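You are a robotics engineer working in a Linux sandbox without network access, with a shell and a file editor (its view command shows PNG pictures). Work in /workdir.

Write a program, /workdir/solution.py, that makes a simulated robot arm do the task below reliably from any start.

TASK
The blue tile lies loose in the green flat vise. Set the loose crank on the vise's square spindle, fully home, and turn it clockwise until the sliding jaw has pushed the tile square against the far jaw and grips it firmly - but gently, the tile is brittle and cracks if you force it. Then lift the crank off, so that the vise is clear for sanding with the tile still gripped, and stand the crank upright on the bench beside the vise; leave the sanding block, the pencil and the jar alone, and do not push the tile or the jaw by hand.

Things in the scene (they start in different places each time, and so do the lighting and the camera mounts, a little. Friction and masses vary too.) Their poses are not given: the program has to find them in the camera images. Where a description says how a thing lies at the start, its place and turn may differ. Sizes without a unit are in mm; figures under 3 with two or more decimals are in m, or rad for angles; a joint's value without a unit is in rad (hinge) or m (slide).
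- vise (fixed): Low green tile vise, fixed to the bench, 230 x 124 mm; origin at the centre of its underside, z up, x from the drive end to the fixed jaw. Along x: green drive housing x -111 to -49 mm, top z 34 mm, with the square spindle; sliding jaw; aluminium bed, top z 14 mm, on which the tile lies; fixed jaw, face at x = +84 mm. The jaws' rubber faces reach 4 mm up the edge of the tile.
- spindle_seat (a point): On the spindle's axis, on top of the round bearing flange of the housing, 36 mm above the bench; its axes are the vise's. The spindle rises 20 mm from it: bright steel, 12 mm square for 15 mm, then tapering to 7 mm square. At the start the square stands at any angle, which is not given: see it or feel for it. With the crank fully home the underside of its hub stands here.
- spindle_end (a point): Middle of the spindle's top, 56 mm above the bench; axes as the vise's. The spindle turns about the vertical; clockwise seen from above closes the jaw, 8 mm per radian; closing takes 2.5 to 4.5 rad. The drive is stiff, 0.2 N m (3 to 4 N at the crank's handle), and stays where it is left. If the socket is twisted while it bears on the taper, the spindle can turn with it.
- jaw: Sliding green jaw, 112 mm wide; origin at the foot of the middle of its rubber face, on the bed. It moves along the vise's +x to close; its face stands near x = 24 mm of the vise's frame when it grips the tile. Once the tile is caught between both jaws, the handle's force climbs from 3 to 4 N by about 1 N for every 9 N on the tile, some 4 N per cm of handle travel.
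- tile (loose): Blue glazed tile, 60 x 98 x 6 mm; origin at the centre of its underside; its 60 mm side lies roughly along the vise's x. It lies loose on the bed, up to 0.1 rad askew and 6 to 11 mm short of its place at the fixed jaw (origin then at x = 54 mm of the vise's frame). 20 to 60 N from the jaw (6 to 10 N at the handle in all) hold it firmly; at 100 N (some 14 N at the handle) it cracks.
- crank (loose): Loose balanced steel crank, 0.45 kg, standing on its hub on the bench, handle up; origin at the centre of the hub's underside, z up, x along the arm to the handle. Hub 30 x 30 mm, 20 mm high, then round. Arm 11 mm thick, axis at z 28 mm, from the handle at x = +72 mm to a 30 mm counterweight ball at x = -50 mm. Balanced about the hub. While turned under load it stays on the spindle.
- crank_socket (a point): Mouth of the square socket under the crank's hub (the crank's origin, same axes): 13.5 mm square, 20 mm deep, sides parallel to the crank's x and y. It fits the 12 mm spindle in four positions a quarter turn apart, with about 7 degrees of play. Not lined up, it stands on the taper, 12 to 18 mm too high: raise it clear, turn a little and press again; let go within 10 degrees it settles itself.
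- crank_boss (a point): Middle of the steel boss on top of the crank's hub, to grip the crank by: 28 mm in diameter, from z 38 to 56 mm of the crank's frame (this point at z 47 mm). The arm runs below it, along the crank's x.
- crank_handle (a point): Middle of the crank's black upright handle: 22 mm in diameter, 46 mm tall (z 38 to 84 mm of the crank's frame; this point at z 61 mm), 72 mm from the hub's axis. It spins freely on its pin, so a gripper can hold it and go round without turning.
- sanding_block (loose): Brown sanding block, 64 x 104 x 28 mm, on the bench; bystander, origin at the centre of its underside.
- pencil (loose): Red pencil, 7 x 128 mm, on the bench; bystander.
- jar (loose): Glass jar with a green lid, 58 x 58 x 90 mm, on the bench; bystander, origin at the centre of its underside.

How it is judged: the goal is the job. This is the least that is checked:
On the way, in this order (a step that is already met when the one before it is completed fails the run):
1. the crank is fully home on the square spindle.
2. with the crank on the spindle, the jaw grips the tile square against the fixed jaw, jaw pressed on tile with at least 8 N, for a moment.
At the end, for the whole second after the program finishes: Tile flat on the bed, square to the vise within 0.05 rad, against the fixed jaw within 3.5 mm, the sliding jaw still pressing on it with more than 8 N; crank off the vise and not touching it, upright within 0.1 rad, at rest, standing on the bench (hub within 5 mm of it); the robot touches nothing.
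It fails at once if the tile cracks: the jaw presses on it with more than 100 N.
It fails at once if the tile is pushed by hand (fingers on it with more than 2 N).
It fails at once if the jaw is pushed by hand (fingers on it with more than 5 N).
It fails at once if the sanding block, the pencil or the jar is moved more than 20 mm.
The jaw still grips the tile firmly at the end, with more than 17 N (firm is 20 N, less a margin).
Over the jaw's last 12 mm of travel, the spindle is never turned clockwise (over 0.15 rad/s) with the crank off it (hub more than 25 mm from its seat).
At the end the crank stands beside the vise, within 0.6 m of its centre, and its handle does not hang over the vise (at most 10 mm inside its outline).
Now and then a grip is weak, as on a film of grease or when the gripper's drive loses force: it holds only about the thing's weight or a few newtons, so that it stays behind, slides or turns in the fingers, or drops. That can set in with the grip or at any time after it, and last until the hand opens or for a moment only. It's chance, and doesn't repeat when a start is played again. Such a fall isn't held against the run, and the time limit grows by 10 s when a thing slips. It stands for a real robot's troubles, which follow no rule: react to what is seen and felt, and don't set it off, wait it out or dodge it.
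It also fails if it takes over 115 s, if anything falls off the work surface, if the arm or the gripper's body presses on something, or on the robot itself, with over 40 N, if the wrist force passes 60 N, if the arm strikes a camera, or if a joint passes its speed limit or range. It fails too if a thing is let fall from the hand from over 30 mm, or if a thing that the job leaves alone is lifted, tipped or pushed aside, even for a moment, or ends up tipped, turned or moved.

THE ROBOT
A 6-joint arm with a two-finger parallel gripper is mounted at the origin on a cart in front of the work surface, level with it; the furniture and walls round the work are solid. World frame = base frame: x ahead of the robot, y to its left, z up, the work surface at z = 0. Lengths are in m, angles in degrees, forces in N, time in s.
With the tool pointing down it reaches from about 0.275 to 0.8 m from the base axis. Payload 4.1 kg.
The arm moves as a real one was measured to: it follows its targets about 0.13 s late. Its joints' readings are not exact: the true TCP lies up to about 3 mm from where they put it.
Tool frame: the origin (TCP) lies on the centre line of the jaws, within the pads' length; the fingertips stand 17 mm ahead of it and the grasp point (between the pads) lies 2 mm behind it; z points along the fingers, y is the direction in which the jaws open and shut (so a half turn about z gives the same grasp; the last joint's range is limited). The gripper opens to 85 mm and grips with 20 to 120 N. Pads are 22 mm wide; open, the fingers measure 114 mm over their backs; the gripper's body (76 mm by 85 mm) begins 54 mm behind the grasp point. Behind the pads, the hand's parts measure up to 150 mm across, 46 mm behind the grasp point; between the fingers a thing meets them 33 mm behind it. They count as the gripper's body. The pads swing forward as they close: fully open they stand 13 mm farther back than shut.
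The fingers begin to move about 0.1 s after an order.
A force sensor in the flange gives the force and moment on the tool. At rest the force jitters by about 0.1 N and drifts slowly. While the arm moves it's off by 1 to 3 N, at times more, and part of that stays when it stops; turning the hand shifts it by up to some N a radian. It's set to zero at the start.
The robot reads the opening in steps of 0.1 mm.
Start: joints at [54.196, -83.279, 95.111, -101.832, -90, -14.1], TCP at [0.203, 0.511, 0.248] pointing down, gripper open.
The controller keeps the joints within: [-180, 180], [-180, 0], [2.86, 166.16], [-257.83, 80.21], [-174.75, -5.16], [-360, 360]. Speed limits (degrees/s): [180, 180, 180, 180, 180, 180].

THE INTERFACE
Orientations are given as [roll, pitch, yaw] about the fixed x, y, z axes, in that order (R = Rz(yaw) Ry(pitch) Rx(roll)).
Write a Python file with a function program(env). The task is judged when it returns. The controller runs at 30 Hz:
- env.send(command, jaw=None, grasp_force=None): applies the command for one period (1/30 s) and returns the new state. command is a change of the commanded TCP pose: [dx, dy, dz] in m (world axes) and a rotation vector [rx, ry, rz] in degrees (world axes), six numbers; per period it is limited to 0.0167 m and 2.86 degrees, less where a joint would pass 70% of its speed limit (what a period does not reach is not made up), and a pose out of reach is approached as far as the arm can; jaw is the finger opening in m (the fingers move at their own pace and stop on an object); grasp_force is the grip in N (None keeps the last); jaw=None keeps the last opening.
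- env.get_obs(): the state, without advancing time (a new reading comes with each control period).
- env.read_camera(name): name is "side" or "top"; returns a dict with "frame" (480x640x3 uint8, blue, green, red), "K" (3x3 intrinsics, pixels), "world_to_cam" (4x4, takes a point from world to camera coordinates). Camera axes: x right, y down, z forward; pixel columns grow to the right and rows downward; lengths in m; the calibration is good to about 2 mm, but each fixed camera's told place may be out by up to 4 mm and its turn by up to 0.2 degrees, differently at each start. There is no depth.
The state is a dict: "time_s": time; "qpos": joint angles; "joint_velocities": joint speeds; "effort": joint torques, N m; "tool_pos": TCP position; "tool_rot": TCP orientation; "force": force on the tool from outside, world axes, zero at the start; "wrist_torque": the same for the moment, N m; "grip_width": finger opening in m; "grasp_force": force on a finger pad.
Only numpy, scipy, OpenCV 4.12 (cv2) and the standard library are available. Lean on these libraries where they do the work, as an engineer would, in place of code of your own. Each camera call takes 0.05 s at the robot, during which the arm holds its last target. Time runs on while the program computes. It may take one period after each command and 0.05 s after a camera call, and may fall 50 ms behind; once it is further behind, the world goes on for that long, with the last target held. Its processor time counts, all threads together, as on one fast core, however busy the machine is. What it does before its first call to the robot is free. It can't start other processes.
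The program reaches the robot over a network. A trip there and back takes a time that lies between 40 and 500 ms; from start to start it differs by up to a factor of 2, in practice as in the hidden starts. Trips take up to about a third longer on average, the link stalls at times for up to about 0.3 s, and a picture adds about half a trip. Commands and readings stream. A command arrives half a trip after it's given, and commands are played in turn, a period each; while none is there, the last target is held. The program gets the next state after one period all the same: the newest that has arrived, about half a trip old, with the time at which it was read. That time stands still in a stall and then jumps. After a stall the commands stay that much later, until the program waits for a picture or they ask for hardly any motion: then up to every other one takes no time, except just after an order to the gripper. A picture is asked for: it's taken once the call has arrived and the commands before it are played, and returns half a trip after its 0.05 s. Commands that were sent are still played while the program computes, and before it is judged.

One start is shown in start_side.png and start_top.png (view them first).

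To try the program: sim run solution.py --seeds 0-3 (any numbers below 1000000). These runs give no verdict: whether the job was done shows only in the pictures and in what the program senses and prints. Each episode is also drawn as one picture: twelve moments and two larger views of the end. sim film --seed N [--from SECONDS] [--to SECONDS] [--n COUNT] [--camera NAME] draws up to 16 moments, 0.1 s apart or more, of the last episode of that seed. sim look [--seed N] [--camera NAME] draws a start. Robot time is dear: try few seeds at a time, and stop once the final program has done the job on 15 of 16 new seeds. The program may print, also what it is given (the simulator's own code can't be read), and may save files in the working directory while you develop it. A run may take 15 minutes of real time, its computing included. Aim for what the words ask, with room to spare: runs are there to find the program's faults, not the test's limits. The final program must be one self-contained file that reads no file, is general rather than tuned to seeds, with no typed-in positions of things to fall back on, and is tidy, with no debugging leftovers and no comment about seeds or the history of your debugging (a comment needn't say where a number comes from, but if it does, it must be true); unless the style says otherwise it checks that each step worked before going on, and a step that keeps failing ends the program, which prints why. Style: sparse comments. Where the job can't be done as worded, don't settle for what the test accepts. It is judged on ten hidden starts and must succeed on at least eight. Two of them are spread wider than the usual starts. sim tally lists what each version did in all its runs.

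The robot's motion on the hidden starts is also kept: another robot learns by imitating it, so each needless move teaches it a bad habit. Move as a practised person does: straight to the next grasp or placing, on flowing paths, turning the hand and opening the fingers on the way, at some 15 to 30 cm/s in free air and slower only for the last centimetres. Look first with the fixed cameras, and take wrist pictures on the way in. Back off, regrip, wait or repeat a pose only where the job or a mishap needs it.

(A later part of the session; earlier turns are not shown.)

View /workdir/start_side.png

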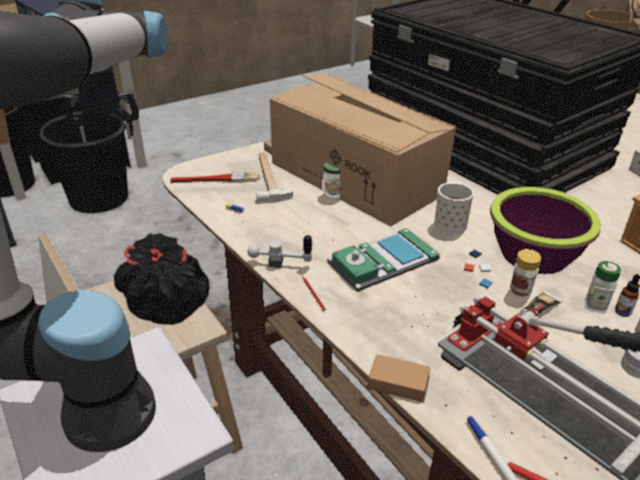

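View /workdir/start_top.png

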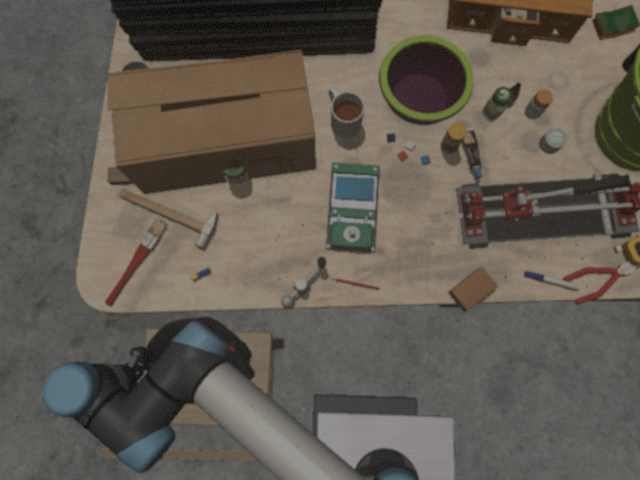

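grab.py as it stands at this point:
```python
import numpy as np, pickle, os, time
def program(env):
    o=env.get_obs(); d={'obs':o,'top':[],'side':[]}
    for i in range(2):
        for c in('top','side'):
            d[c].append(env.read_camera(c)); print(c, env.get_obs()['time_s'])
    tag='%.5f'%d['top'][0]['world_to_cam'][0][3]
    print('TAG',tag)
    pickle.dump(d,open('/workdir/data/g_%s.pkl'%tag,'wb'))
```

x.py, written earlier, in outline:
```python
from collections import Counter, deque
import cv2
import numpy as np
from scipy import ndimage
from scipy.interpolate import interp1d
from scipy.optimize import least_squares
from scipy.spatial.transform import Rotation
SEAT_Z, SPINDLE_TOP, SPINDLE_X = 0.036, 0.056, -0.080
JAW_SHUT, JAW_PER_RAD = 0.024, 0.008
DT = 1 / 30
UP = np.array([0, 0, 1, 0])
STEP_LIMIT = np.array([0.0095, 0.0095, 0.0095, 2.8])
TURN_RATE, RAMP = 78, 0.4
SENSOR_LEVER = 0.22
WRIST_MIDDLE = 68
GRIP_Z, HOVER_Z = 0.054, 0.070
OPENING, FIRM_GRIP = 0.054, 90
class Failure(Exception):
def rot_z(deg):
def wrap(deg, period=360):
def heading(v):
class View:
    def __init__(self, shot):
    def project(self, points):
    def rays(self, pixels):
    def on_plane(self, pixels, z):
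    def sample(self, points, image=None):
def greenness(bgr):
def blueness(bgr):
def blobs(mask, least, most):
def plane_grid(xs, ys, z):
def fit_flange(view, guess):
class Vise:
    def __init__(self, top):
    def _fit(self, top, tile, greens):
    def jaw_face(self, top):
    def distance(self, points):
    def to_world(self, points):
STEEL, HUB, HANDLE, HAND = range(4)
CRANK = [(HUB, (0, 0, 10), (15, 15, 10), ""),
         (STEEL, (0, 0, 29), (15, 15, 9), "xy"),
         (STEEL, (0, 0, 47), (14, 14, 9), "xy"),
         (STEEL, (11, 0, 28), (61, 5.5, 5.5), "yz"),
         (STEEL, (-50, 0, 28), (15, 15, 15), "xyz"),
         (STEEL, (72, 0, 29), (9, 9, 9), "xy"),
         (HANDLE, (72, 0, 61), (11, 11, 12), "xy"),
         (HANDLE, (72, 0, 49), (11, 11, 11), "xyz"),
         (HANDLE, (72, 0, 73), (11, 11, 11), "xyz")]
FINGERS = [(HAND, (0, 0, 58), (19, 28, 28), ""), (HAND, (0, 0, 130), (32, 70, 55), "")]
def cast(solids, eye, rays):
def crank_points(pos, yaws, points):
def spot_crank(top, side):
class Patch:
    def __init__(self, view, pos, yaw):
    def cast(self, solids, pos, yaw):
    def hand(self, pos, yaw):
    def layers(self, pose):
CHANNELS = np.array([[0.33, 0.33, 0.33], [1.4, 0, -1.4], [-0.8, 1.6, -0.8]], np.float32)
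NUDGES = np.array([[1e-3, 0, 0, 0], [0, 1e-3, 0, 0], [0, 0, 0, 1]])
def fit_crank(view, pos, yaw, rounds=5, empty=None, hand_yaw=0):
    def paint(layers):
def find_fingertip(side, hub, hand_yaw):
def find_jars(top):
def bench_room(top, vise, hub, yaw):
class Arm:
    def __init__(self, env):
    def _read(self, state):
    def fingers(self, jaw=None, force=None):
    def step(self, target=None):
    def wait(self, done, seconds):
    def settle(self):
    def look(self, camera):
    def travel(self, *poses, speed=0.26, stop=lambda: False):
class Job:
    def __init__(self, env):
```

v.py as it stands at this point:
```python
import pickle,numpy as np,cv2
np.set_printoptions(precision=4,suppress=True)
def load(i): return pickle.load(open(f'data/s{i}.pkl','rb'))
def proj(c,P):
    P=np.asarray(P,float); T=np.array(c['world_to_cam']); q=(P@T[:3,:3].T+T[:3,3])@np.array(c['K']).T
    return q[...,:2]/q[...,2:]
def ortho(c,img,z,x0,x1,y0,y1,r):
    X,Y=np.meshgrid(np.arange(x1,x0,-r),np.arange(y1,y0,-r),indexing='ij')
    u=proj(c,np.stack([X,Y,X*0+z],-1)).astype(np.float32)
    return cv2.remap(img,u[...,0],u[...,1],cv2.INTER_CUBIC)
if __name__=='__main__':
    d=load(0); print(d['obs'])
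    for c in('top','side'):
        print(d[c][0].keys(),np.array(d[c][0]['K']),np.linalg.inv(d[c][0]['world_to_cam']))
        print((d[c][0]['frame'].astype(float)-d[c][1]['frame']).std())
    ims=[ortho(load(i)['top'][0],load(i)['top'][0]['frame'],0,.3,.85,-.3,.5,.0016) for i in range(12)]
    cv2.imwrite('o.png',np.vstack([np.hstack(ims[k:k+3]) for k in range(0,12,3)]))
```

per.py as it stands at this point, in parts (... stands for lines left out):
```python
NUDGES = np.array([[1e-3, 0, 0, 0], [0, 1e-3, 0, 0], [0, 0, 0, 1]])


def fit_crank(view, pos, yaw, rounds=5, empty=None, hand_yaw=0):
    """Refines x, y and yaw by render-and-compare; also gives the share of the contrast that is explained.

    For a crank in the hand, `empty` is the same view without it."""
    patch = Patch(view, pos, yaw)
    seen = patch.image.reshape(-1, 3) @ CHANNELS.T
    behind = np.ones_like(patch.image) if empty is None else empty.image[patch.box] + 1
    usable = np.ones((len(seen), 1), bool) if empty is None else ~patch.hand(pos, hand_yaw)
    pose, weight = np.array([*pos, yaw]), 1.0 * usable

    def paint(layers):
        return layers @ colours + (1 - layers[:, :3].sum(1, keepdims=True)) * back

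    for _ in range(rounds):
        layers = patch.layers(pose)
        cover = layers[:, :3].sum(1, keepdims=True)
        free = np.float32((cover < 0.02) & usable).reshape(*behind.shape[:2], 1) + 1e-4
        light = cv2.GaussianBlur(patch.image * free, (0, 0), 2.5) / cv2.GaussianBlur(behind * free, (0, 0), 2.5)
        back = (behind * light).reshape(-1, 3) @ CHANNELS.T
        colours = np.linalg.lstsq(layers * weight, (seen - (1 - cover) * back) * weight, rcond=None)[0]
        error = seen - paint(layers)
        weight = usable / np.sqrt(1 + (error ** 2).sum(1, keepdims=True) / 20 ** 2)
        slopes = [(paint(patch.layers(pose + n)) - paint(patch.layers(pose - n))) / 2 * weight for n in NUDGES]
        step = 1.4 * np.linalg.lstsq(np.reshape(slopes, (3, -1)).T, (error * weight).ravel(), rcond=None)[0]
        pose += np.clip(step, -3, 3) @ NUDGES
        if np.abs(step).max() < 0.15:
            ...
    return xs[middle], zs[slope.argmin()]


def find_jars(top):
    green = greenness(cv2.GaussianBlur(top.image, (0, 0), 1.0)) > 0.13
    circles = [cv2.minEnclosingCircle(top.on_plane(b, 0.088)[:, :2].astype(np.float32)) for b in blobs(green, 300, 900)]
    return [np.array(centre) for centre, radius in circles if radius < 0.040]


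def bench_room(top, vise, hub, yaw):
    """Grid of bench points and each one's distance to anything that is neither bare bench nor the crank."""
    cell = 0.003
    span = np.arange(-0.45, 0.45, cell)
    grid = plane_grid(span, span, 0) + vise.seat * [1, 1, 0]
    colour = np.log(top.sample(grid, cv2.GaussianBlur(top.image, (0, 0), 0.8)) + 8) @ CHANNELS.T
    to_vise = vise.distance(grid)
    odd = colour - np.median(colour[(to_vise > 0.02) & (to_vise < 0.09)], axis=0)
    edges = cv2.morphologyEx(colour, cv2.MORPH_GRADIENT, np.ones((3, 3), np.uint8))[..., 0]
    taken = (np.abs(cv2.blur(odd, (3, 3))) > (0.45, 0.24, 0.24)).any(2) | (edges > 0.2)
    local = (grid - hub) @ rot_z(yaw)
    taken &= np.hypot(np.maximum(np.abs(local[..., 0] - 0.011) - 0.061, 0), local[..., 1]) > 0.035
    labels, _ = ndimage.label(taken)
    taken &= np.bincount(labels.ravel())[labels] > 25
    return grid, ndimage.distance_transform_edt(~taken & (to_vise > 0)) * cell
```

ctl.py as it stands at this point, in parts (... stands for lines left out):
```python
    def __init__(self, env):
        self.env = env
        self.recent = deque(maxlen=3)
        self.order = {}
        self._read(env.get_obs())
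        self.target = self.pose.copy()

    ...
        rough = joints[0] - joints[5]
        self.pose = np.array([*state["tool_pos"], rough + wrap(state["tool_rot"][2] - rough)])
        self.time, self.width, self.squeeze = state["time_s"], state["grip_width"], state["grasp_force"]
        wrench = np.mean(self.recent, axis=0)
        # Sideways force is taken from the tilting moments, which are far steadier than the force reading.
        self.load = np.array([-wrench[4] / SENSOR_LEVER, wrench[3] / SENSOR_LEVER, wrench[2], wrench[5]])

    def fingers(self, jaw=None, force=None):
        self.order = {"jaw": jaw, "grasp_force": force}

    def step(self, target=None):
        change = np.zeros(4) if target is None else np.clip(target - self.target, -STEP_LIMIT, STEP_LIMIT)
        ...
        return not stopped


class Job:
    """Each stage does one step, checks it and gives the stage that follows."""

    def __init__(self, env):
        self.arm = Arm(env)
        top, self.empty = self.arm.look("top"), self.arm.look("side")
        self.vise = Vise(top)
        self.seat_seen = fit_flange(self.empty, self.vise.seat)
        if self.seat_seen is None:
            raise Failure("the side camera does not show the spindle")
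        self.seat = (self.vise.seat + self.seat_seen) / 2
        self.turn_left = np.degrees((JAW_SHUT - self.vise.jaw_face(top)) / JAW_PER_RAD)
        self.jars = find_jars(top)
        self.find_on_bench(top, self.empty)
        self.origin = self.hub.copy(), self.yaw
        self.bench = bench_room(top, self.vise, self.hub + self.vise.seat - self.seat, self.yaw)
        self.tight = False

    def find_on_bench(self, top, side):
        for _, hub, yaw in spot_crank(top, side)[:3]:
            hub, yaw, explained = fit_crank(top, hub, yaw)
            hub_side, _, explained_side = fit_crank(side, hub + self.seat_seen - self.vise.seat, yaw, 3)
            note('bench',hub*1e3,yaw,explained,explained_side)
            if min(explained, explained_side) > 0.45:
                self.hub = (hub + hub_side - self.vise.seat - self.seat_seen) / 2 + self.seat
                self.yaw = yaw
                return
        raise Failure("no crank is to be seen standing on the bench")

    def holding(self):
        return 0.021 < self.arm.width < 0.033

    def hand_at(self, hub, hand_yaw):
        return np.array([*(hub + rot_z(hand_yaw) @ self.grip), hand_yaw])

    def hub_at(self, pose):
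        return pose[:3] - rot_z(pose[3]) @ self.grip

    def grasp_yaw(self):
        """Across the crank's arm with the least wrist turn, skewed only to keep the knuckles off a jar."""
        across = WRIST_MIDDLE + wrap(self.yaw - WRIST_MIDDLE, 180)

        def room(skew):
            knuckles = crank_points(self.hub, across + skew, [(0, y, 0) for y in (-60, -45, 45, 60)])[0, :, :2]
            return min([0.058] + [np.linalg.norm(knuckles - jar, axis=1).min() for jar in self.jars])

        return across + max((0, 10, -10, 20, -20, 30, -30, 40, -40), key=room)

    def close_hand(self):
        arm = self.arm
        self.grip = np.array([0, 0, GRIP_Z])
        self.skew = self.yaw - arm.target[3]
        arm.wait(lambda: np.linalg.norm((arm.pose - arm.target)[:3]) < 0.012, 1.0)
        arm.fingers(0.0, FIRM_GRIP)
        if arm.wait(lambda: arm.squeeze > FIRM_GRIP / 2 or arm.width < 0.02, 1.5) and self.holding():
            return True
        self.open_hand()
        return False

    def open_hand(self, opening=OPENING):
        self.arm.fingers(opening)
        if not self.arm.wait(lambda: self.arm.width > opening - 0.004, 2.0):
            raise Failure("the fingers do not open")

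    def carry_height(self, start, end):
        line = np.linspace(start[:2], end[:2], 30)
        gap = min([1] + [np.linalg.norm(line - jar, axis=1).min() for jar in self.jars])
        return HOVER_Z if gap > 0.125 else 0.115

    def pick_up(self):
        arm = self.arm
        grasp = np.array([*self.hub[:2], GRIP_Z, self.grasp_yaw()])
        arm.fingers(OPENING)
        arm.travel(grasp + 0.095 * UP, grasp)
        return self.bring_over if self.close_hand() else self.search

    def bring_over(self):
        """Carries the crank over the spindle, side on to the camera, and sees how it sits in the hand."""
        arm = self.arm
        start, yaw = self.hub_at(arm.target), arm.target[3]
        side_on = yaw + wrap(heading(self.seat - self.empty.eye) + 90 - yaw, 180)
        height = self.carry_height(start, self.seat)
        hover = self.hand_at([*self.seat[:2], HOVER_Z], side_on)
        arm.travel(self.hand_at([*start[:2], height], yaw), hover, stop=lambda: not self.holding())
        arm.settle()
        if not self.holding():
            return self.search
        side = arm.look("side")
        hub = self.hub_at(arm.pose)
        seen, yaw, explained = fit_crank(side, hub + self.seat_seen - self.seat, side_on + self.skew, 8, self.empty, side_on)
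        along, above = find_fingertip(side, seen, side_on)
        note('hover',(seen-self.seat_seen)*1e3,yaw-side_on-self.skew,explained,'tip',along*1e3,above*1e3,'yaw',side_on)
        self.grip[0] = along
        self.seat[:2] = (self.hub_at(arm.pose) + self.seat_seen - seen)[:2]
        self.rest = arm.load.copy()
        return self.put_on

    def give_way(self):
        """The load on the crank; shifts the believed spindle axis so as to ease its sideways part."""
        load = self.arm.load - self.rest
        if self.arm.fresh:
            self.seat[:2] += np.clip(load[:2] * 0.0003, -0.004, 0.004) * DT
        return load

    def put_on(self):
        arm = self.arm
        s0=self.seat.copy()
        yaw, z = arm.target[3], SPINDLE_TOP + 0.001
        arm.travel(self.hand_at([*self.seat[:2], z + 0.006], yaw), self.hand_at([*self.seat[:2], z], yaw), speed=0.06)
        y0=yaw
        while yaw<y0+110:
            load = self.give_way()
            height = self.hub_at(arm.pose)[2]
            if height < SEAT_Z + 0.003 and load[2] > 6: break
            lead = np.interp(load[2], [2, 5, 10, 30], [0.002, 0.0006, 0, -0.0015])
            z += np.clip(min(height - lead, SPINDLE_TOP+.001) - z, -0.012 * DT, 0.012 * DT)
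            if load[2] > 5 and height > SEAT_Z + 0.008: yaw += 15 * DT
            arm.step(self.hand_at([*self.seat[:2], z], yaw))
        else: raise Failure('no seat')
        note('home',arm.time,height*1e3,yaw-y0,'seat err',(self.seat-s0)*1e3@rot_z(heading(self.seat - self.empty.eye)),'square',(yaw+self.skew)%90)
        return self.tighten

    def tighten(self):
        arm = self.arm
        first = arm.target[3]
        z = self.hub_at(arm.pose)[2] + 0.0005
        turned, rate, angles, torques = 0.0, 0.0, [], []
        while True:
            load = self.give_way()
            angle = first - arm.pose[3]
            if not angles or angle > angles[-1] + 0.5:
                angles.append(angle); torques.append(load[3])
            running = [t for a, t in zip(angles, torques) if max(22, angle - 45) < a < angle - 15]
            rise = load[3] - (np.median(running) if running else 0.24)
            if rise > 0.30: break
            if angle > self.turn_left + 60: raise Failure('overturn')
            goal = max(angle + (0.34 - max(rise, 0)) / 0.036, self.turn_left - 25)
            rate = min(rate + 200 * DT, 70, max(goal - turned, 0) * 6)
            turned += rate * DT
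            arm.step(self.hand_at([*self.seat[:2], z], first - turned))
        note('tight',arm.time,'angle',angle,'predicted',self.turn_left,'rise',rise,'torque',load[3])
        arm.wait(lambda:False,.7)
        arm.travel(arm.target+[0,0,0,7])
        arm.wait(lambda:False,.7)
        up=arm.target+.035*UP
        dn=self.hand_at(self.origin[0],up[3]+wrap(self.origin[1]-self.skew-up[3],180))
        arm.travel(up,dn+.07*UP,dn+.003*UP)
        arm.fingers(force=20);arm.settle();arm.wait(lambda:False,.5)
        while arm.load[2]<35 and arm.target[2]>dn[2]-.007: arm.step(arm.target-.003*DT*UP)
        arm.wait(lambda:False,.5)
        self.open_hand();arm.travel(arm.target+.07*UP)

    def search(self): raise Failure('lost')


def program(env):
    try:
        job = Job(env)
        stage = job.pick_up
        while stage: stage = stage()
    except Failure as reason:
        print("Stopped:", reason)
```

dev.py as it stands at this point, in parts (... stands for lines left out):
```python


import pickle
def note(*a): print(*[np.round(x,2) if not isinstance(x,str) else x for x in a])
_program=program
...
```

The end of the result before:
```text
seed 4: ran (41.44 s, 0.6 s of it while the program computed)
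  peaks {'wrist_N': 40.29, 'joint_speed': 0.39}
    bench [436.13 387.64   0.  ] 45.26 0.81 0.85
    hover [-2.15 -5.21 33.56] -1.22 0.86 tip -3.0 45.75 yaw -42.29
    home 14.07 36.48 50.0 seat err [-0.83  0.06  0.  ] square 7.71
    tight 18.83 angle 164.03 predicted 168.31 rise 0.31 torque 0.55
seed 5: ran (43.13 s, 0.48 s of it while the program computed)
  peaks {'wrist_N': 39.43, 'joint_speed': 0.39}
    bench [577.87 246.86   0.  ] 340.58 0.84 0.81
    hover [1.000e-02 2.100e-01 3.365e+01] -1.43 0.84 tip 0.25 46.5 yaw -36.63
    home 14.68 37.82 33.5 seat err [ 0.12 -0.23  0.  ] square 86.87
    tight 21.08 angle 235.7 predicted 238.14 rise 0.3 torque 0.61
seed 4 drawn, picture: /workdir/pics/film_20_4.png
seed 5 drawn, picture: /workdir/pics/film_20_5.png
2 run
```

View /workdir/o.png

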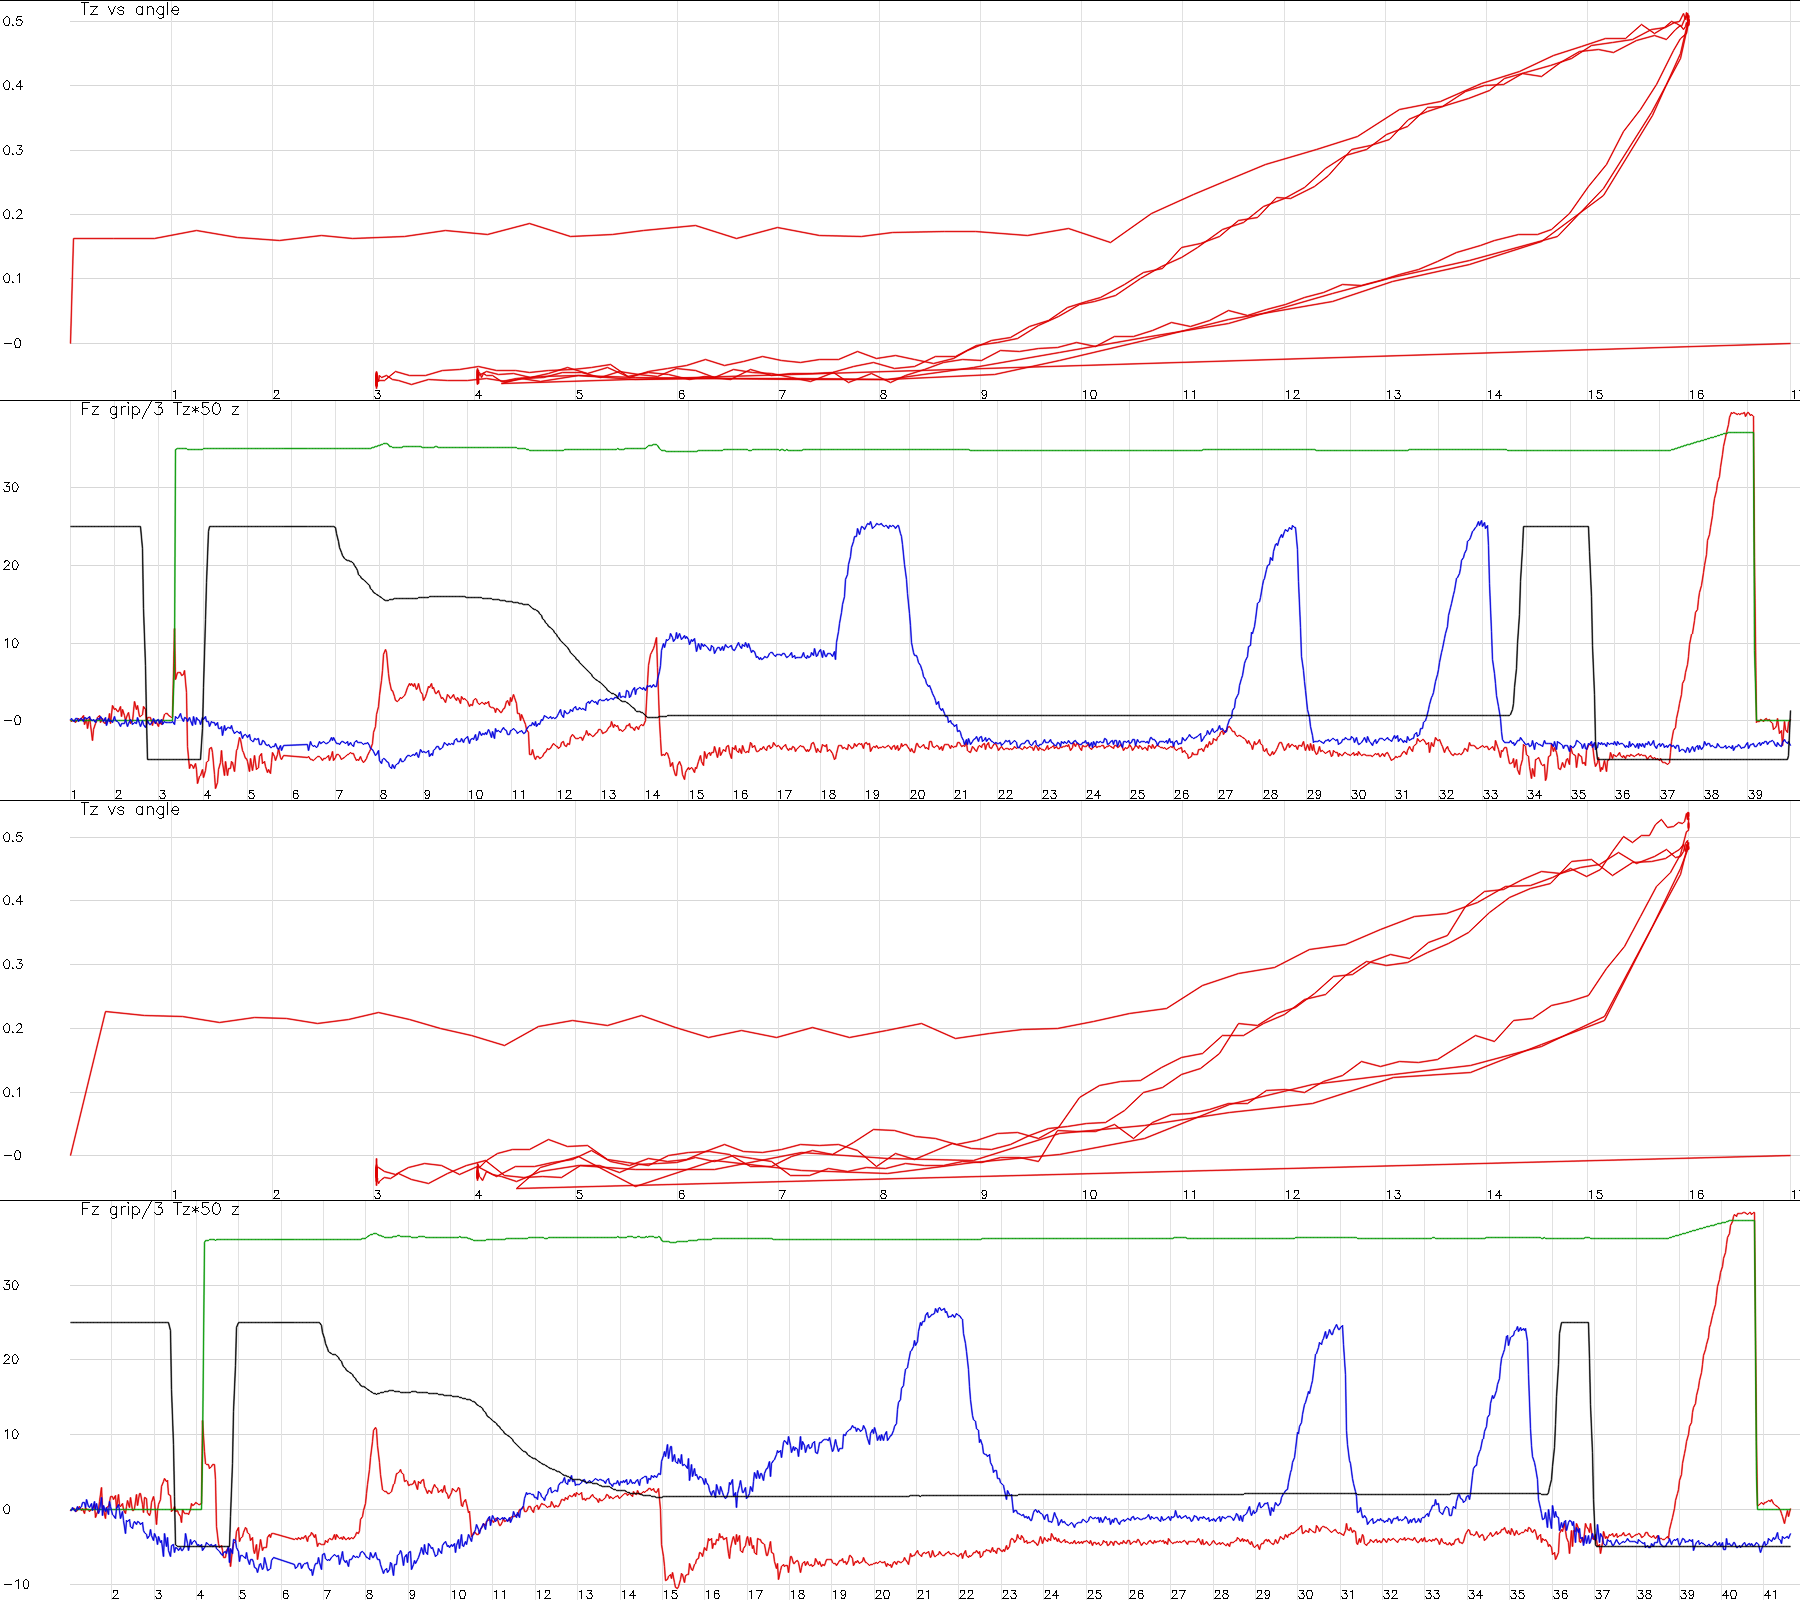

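```bash
cd /workdir; python3 - <<'E'
p=open('per.py').read()
p=p[:p.index('def find_jars')]+'''def find_jars(top):
    green = greenness(cv2.GaussianBlur(top.image, (0, 0), 1.0)) > 0.09
    lids = [top.on_plane(blob, 0.088)[:, :2].astype(np.float32) for blob in blobs(green, 300, 1000)]
    return [np.array(centre) for centre, radius in map(cv2.minEnclosingCircle, lids) if radius < 0.045]


class Bench:
    """Map of the free room on the bench, counting the crank's own place as free."""
    CELL = 0.003

    def __init__(self, top, vise, hub, yaw):
        span = np.arange(-0.45, 0.45, self.CELL)
        grid = plane_grid(span, span, 0) + vise.seat * [1, 1, 0]
        colour = np.log(top.sample(grid, cv2.GaussianBlur(top.image, (0, 0), 0.8)) + 8) @ CHANNELS.T
        to_vise = vise.distance(grid)
        ring = (to_vise > 0.02) & (to_vise < 0.09)
        odd = cv2.blur(colour - np.median(colour[ring], axis=0), (3, 3))
        edges = cv2.morphologyEx(colour, cv2.MORPH_GRADIENT, np.ones((3, 3), np.uint8))[..., 0]
        taken = (np.abs(odd) > (0.45, 0.24, 0.24)).any(2) | (edges > 0.2)
        labels, _ = ndimage.label(taken)
        taken &= np.bincount(labels.ravel())[labels] > 25

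        labels, _ = ndimage.label(ndimage.binary_erosion(~taken, iterations=3))
        surface = labels == 1 + np.bincount(labels[ring], minlength=2)[1:].argmax()
        outline = cv2.convexHull(cv2.findNonZero(np.uint8(surface)))
        on_bench = cv2.fillConvexPoly(np.uint8(surface), outline, 1) > 0
        local = (grid - hub) @ rot_z(yaw)
        crank = np.hypot(np.maximum(np.abs(local[..., 0] - 0.011) - 0.061, 0), local[..., 1]) < 0.035
        self.room = ndimage.distance_transform_edt((~taken | crank) & on_bench & (to_vise > 0)) * self.CELL
        self.corner = grid[0, 0]
        crank_side = (grid - vise.seat) @ (hub - vise.seat) > 0.6 * np.linalg.norm(hub - vise.seat) \\
            * np.linalg.norm(grid - vise.seat, axis=2)
        in_reach = (grid[..., 0] > min(hub[0], vise.seat[0])) & (np.linalg.norm(grid, axis=2) < 0.72)
        self.spots = grid[(self.room > 0.045) & (to_vise > 0.1) & (to_vise < 0.3) & crank_side & in_reach]

    def free_pose(self, near, yaw):
        """The roomy place and yaw that take the least carrying and turning, or None."""
        parts = [(0, 0, 0), (72, 0, 0), (36, 0, 0), (-54, 0, 0), (0, 45, 0), (0, -45, 0)]
        options = []
        for turn in (0, 30, -30, 60, 90, 120) if len(self.spots) else ():
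            cells = (self.spots[:, None] + crank_points(-self.corner, yaw + turn, parts))[..., :2] / self.CELL
            room = ndimage.map_coordinates(self.room, cells.T, order=0).min(0)
            cost = np.linalg.norm(self.spots - near, axis=1) + 0.001 * abs(turn) - 4 * np.minimum(room, 0.055)
            best = np.argmin(cost + (room < 0.035))
            if room[best] >= 0.035:
                options.append((cost[best], self.spots[best], yaw + turn))
        return min(options, key=lambda option: option[0])[1:] if options else None
'''
p=p.replace('+ 0.0125','+ 0.0135')
c=open('ctl.py').read()
c=c.replace('''        self.order = {}
        self._read(env''','''        self.fingers(None)
        self._read(env''').replace('''        wrench = np.mean''','''        self.best_squeeze = max(self.best_squeeze, self.squeeze)
        self.weakened |= self.best_squeeze > FIRM_GRIP / 2 and self.squeeze < 0.82 * self.best_squeeze
        wrench = np.mean''').replace('''    def fingers(self, jaw=None, force=None):
        self.order = {"jaw": jaw, "grasp_force": force}
''','''    def fingers(self, jaw, force=None):
        self.order = {"jaw": jaw, "grasp_force": force}
        self.best_squeeze, self.weakened = 0.0, False

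    def holding(self):
        return 0.021 < self.width < 0.033

    def slipped(self):
        return self.weakened or not self.holding()
''')
c=c[:c.index('class Job')]+'''class Job:
    """Each stage does one step, checks it and gives the stage that follows."""

    def __init__(self, env):
        self.arm = Arm(env)
        self.out_of_view = self.arm.target.copy()
        top, self.empty = self.arm.look("top"), self.arm.look("side")
        self.vise = Vise(top)
        self.seat_seen = fit_flange(self.empty, self.vise.seat)
        if self.seat_seen is None:
            raise Failure("the side camera does not show the spindle")
        # The seat in the arm's own coordinates; sight and touch refine it later.
        self.seat = (self.vise.seat + self.seat_seen) / 2
        self.turn_left = np.degrees((JAW_SHUT - self.vise.jaw_face(top)) / JAW_PER_RAD)
        self.jars = find_jars(top)
        self.hub, self.yaw = self.origin = self.find_on_bench(top, self.empty)
        self.bench = Bench(top, self.vise, self.hub + self.vise.seat - self.seat, self.yaw)
        self.tight = False

    def find_on_bench(self, top, side):
        for _, hub, yaw in spot_crank(top, side)[:3]:
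            hub, yaw, match = fit_crank(top, hub, yaw)
            hub_side, _, match_side = fit_crank(side, hub + self.seat_seen - self.vise.seat, yaw, 3)
            note('bench',hub*1e3,yaw,match,match_side)
            if min(match, match_side) > GOOD_MATCH:
                return (hub + hub_side - self.vise.seat - self.seat_seen) / 2 + self.seat, yaw
        raise Failure("no crank is to be seen standing on the bench")

    def hand_at(self, place, height, hand_yaw):
        return np.array([*([place[0], place[1], height] + rot_z(hand_yaw) @ self.grip), hand_yaw])

    def hub_at(self, pose):
        return pose[:3] - rot_z(pose[3]) @ self.grip

    def grasp_yaw(self):
        """Across the crank's arm with the least wrist turn, skewed only to keep the knuckles off a jar."""
        now = self.arm.target[3]
        across = now + wrap(self.yaw - now, 180)
        while across - max(self.turn_left, 0) < LEAST_YAW:
            across += 180

        def room(skew):
            knuckles = crank_points(self.hub, across + skew, [(0, y, 0) for y in (-60, -45, 45, 60)])[0, :, :2]
            return min([0.058] + [np.linalg.norm(knuckles - jar, axis=1).min() for jar in self.jars])

        return across + max((0, 10, -10, 20, -20, 30, -30, 40, -40), key=room)

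    def carry_height(self, start, end, least):
        line = np.linspace(start[:2], end[:2], 30)
        near_jar = any(np.linalg.norm(line - jar, axis=1).min() < 0.125 for jar in self.jars)
        return ABOVE_JAR_Z if near_jar else least

    def open_hand(self):
        self.arm.fingers(OPENING)
        if not self.arm.wait(lambda: self.arm.width > 0.036, 2.0):
            raise Failure("the fingers do not open")

    def give_way(self):
        """The load on the crank; shifts the believed spindle axis so as to ease its sideways part."""
        load = self.arm.load - self.rest
        if self.arm.fresh and load[2] < 14:
            self.seat[:2] += np.clip(load[:2] * 0.0002, -0.003, 0.003) * DT
        return load

    def pick_up(self):
        arm = self.arm
        self.grip = np.array([0, 0, GRIP_Z])
        grasp = self.hand_at(self.hub, self.hub[2], self.grasp_yaw())
        self.skew = self.yaw - grasp[3]
        arm.fingers(OPENING)
        arm.travel(grasp + 0.09 * UP, grasp)
        arm.fingers(0.0, FIRM_GRIP)
        if not arm.wait(lambda: arm.squeeze > 0.7 * FIRM_GRIP or arm.width < 0.02, 1.4) or arm.slipped():
            return self.let_go_and_look
        if self.tight:
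            return self.stand_aside
        return self.tighten if self.hub[2] == SEAT_Z else self.bring_over

    def bring_over(self):
        """Carries the crank over the spindle, side on to the camera, and sees how it sits in the hand."""
        arm = self.arm
        start, yaw = self.hub_at(arm.target), arm.target[3]
        side_on = yaw + wrap(heading(self.seat - self.empty.eye) + 90 - yaw, 180)
        while side_on - self.turn_left < LEAST_YAW:
            side_on += 180
        lifted = self.hand_at(start, self.carry_height(start, self.seat, HOVER_Z), yaw)
        arm.travel(lifted, self.hand_at(self.seat, HOVER_Z, side_on), stop=arm.slipped)
        arm.settle()
        if arm.slipped():
            aloft = arm.holding() and self.hub_at(arm.pose)[2] > start[2] + 0.008
            return self.stand_aside if aloft else self.let_go_and_look
        side = arm.look("side")
        expected = self.hub_at(arm.pose) + self.seat_seen - self.seat
        seen, yaw, match = fit_crank(side, expected, side_on + self.skew, 8, self.empty, side_on)
        along, above = find_fingertip(side, seen, side_on)
        note('hover',arm.time,(seen-self.seat_seen)*1e3,yaw-side_on-self.skew,match,'tip',along*1e3,above*1e3,'yaw',side_on,'skew',self.skew,arm.squeeze)
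        if match < GOOD_MATCH or above > FINGER_BACK_Z + 0.004 or abs(along) > 0.009:
            return self.stand_aside
        self.grip[0], self.skew = along, yaw - side_on
        self.seat[:2] = (self.hub_at(arm.pose) + self.seat_seen - seen)[:2]
        self.rest = arm.load
        return self.put_on

    def put_on(self):
        """Presses lightly, and twists in the opening direction while the socket stands on the taper."""
        arm = self.arm
        first = yaw = arm.target[3]
        z, rate, twist_on_entry = SPINDLE_TOP + 0.001, 0.0, None
        s0=self.seat.copy() # note(
        arm.travel(self.hand_at(self.seat, z + 0.006, yaw), self.hand_at(self.seat, z, yaw), speed=0.06)
        for _ in range(round(15 / DT)):
            _, _, push, twist = self.give_way()
            height = self.hub_at(arm.pose)[2]
            proud = height - SEAT_Z
            if proud < 0.019:
                self.hub, self.yaw = self.seat.copy(), arm.pose[3] + self.skew
            if arm.slipped() or proud < -0.003:
                return self.let_go_and_look if proud < 0.019 or not arm.holding() else self.stand_aside
            if proud < 0.0015 and push > 6:
                note('home',arm.time,height*1e3,'twist',yaw-first,'seat err',(self.seat-s0)*1e3@rot_z(heading(self.seat - self.empty.eye)))
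                return self.tighten
            if yaw > first + 115:
                break
            # The target leads the newest reading only by a little, which bounds the force however late that is.
            goal = height - np.interp(push, [2.5, 5, 11, 30], [0.003, 0.0008, 0, -0.0015])
            for ledge in (SEAT_Z, SEAT_Z + 0.0145):
                if height > ledge - 0.002:
                    goal = max(goal, min(ledge - 0.0005, height - 0.0012))
            z += np.clip(min(goal, SPINDLE_TOP + 0.001) - z, -0.015 * DT, 0.015 * DT)
            if proud > 0.013:
                wanted = SEARCH_RATE * (push > 4.5 and yaw < arm.pose[3] + 10)
            else:
                twist_on_entry = twist if twist_on_entry is None else twist_on_entry
                wanted = np.interp(twist - twist_on_entry, [-0.1, -0.035, 0.035, 0.1], [-8, 0, 0, 8]) * arm.fresh
            rate += np.clip(wanted - rate, -8, 8)
            yaw += rate * DT
            arm.step(self.hand_at(self.seat, z, yaw))
        return self.stand_aside

    def tighten(self):
        """Turns by the boss until the torque has risen by the clamping share above the drive's own friction."""
        arm = self.arm
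        first, idle = arm.target[3], arm.load[3]
        z = self.hub_at(arm.pose)[2]
        turned, rate, trace = 0.0, 0.0, []

        def torque_between(start, end, default):
            torques = [torque for at, torque in trace if max(start, TAKE_UP) < at < end]
            return np.median(torques) if len(torques) > 2 else default

        for _ in range(round(25 / DT)):
            self.give_way()
            angle, torque = first - arm.pose[3], arm.load[3]
            if arm.fresh:
                trace.append((angle, torque))
            # The sensor's zero wanders as the wrist turns, so friction is measured just behind.
            rise = torque - torque_between(angle - 24, angle - 9, idle + DRIVE_FRICTION)
            if rise > 0.9 * CLAMP_TORQUE:
                note('tight',arm.time,'angle',angle,'predicted',self.turn_left,'rise',rise,'running',torque-rise-idle)
                if angle < self.turn_left - 35:
                    raise Failure("the drive is blocked before the jaw reaches the tile")
                self.tight = True
                break
            if arm.slipped() or (angle > TAKE_UP and rise < -0.14) or angle > max(self.turn_left, 0) + 60:
                note('slip in turn',arm.time,angle,rise,arm.slipped())
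                break
            goal = angle + (CLAMP_TORQUE - max(rise, 0)) / CLAMP_STIFFNESS
            if rise < 0.15:
                goal = max(goal, self.turn_left - 10)
            rate = min(rate + 200 * DT, TURN_RATE, 10 * max(goal - turned, 0))
            turned += rate * DT
            arm.step(self.hand_at(self.seat, z, first - turned))
        self.turn_left -= turned
        self.yaw = arm.target[3] + self.skew
        if not self.tight:
            return self.let_go_and_look
        arm.travel(self.hand_at(self.seat, z, arm.target[3] + UNWIND))
        return self.stand_aside

    def stand_aside(self):
        arm = self.arm
        start, yaw = self.hub_at(arm.target), arm.target[3]
        spot, crank_yaw = self.bench.free_pose(start, yaw + self.skew) or self.origin
        end_yaw = yaw + wrap(crank_yaw - self.skew - yaw)
        if end_yaw < min(yaw, LEAST_YAW - 20):
            end_yaw += 360
        height = self.carry_height(start, spot, LEAVE_Z if self.vise.distance(start) < 0.09 else max(start[2], 0.04))
        # A crank that has slid hangs lower in the fingers.
        sound = self.tight and not arm.slipped()
        z = 0.005 if sound else 0.02
        arrived = arm.travel(self.hand_at(start, height, yaw), self.hand_at(spot, height, end_yaw),
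                             self.hand_at(spot, z, end_yaw), speed=0.22,
                             stop=arm.slipped if sound else lambda: not arm.holding())
        if not arrived:
            arm.settle()
            aloft = arm.holding() and np.linalg.norm(self.hub_at(arm.pose) - self.hub) > 0.015
            return self.stand_aside if aloft else self.let_go_and_look
        self.hub, self.yaw = spot, end_yaw + self.skew
        hanging = arm.load[2]
        for _ in range(round(8 / DT)):
            height = self.hub_at(arm.pose)[2]
            if arm.load[2] > hanging + 7 or height < -0.002 or not arm.holding():
                note('down',arm.time,height*1e3,spot,end_yaw-yaw)
                return self.let_go_and_look
            goal = max(height - 0.003, min(height - 0.0013, -0.0008))
            z += np.clip(goal - z, -0.015 * DT, 0)
            arm.step(self.hand_at(spot, z, end_yaw))
        raise Failure("the bench is not felt under the crank")

    def let_go_and_look(self):
        """Releases the crank and finds where it stands; ends the job if that is clear of the tightened vise."""
        arm = self.arm
        self.open_hand()
        x, y, z, yaw = arm.target
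        z = max(z, self.hub[2] + 0.15)
        path = [[x, y, z, yaw]]
        if np.hypot(x - self.hub[0], y - self.hub[1]) > 0.02:
            path.append([*self.hub[:2], z, yaw])
        arm.travel(*path)
        found = self.find_where_left(arm.look("side"))
        if found is None:
            arm.travel([*self.out_of_view[:3], max(yaw, -270)])
            arm.settle()
            top, side = arm.look("top"), arm.look("side")
            found = self.find_where_left(side) or self.find_on_bench(top, side)
        if found[0][2] > 0.01:
            self.turn_left += found[1] - self.yaw - TAKE_UP
        self.hub, self.yaw = found
        ends = crank_points(self.hub, self.yaw, [(72, 0, 0), (0, 0, 0), (-50, 0, 0)])
        return None if self.tight and self.vise.distance(ends).min() > 0.018 else self.pick_up

    def find_where_left(self, side):
        shift = self.seat_seen - self.seat
        on_spindle = self.hub[2] > 0.01
        if on_spindle:
            guesses = [(self.seat + [0, 0, proud], self.yaw + turn) for proud in (0, 0.016) for turn in range(-42, 99, 7)]
        else:
            nearby = plane_grid(*[(-0.008, -0.004, 0, 0.004, 0.008)] * 2, 0).reshape(-1, 3)
            guesses = [(self.hub + offset, self.yaw) for offset in nearby]
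            if fit_crank(side, self.hub + shift, self.yaw, 0)[2] > 0.3:
                guesses = [(self.hub, self.yaw)]
        hub, yaw = max(guesses, key=lambda guess: fit_crank(side, guess[0] + shift, guess[1], 0)[2])
        seen, yaw, match = fit_crank(side, hub + shift, yaw, 8)
        note('left',self.arm.time,hub[2]*1e3,(seen-shift-self.hub)*1e3,yaw-self.yaw,match)
        if match < GOOD_MATCH or (on_spindle and np.linalg.norm(seen - shift - hub) > 0.005):
            return None
        return hub if on_spindle else seen - shift, yaw


def program(env):
    try:
        job = Job(env)
        stage, tries = job.pick_up, Counter()
        while stage:
            name = stage.__name__.replace("_", " ")
            tries[name] += 1
            if tries[name] > MAX_TRIES:
                raise Failure(f"the crank keeps slipping or will not go on; steps tried: {dict(tries)}")
            stage = stage()
        note(str(dict(tries)))
        print("Done: the tile is clamped and the crank stands beside the vise.")
    except Failure as reason:
        print("Stopped:", reason)
'''
c=c.replace('''        hub, yaw = max(guesses, key=lambda guess: fit_crank(side, guess[0] + shift, guess[1], 0)[2])
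        seen, yaw, match = fit_crank(side, hub + shift, yaw, 8)''','''        empty = self.empty if on_spindle else None
        hub, yaw = max(guesses, key=lambda guess: fit_crank(side, guess[0] + shift, guess[1], 0, empty)[2])
        seen, yaw, match = fit_crank(side, hub + shift, yaw, 8, empty)''')
p=p.replace('hand_yaw=0):','hand_yaw=None):').replace("if empty is None else ~patch.hand","if hand_yaw is None else ~patch.hand").replace('For a crank in the hand, `empty` is the same view without it.','`empty` is the same view without the crank there; `hand_yaw` masks the hand that holds it.')
p=p.replace('''    for _ in range(rounds):
        layers = patch.layers(pose)''','''    for done in range(rounds + 1):
        layers = patch.layers(pose)''').replace('''        error = seen - paint(layers)
''','''        error = seen - paint(layers)
        if done == rounds:
            break
''')
h=open('head.py').read()
h=h[:h.index('SEAT_Z,')]+'''# Units: m, degrees, N, N m, s.
SEAT_Z, SPINDLE_TOP, SPINDLE_X = 0.036, 0.056, -0.080
JAW_SHUT, JAW_PER_RAD = 0.024, 0.008
CLAMP_FORCE = 42
CLAMP_TORQUE = CLAMP_FORCE * JAW_PER_RAD
CLAMP_STIFFNESS, DRIVE_FRICTION = 0.06, 0.21
TAKE_UP, UNWIND = 22, 11

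DT = 1 / 30
UP = np.array([0, 0, 1, 0])
STEP_LIMIT = np.array([0.0095, 0.0095, 0.0095, 2.8])
TURN_RATE, SEARCH_RATE, RAMP = 75, 24, 0.4
LEAST_YAW = -305
SENSOR_LEVER = 0.22
GRIP_Z, FINGER_BACK_Z = 0.054, 0.047
HOVER_Z, LEAVE_Z, ABOVE_JAR_Z = 0.070, 0.090, 0.110
OPENING, FIRM_GRIP = 0.054, 90
GOOD_MATCH = 0.55
MAX_TRIES = 5
'''
open('main.py','w').write(h+p+c)
E
sed -i 's/^import pickle/import pickle;np.set_printoptions(suppress=True)/' dev.py
cat > build.sh <<'E'
cat main.py dev.py > x.py; grep -v 'note(' main.py > solution.py
E
sh build.sh
sed -i 's/range(2)/range(1)/; s/; print(c, env.*//' grab.py; sim run grab.py --seeds 12-41 > last.txt; awk '/^seed [0-9]+:/{s=$2+0} /TAG/{print "mv data/g_"$2".pkl data/s"s".pkl"}' last.txt | sh
cat > t7.py <<'E'
import x
from x import *
from v import load
import time
N=[];x.note=lambda *a:N.append(a)
class E:
    def __init__(s,d): s.d=d
    def get_obs(s): return s.d['obs']
    def read_camera(s,n): return s.d[n][0]
ims=[]
for i in range(42):
    d=load(i);t=time.time();N.clear()
    try: j=Job(E(d))
    except Failure as e: print(i,e,N);continue
    t=time.time()-t;top=View(d['top'][0]);f=spot_crank(top,j.empty)
    false=max(min(fit_crank(top,h,y)[2],fit_crank(j.empty,h,y,3)[2]) for _,h,y in f[1:3])
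    fp=[j.bench.free_pose(j.seat,y) for y in(0,90,225)]
    note(i,len(N),N[-1][3:],'false',false,[a[0] for a in f[:2]],'cam',(j.seat_seen-j.vise.seat)[:2]*1e3,'turn',np.radians(j.turn_left),'jar',[np.linalg.norm(k-j.hub[:2])*1e3 for k in j.jars],'skew',wrap(j.grasp_yaw()-j.yaw,180),[p is not None for p in fp].count(True),t)
    im=top.image*1.3
    for p,col in [(p,(0,0,255)) for p in fp if p]+[((j.hub,j.yaw),(255,0,0))]:
        u=top.project(crank_points(*p,[(-65,0,0),(72,0,0)])[0]).astype(int);cv2.line(im,u[0],u[1],col);cv2.circle(im,u[1],4,col)
    u=top.project([.56,.17,0]).astype(int);ims.append(im[u[1]-100:u[1]+100,u[0]-150:u[0]+150])
ims+=[ims[0]*0]*(42-len(ims))
cv2.imwrite('o.png',np.vstack([np.hstack(ims[k:k+6]) for k in range(0,42,6)]).clip(0,255).astype(np.uint8))
E
OMP_NUM_THREADS=1 python3 t7.py
```

View /workdir/o.png

```text
0 1 [0.81 0.83] false 0.26 [3.32 2.23] cam [-6.01  0.2 ] turn 3.81 jar [79.12] skew -30.0 3 0.36
1 1 [0.85 0.83] false 0.11 [2.92 1.97] cam [ 3.67 -8.16] turn 3.31 jar [172.6] skew 0.0 3 0.36
2 1 [0.74 0.82] false 0.28 [2.81 2.07] cam [-0.48  6.99] turn 3.66 jar [228.58] skew 0.0 3 0.44
3 1 [0.84 0.8 ] false 0.32 [2.71 2.08] cam [-0.2  0.9] turn 2.94 jar [284.76] skew 0.0 3 0.35
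4 1 [0.81 0.85] false 0.2 [2.48 2.03] cam [ 2.88 -2.26] turn 2.81 jar [243.88] skew 0.0 3 0.41
Traceback (most recent call last):
  File "/workdir/t7.py", line 16, in <module>
    false=max(min(fit_crank(top,h,y)[2],fit_crank(j.empty,h,y,3)[2]) for _,h,y in f[1:3])
  File "/workdir/t7.py", line 16, in <genexpr>
    false=max(min(fit_crank(top,h,y)[2],fit_crank(j.empty,h,y,3)[2]) for _,h,y in f[1:3])
                                        ~~~~~~~~~^^^^^^^^^^^^^^^
  File "/workdir/x.py", line 294, in fit_crank
    layers = patch.layers(pose)
  File "/workdir/x.py", line 272, in layers
    layers = cv2.resize(layers.reshape(2 * rows, 2 * cols, -1), (cols, rows), interpolation=cv2.INTER_AREA)
                        ~~~~~~~~~~~~~~^^^^^^^^^^^^^^^^^^^^^^^^
ValueError: cannot reshape array of size 0 into shape (184,0,newaxis)
```

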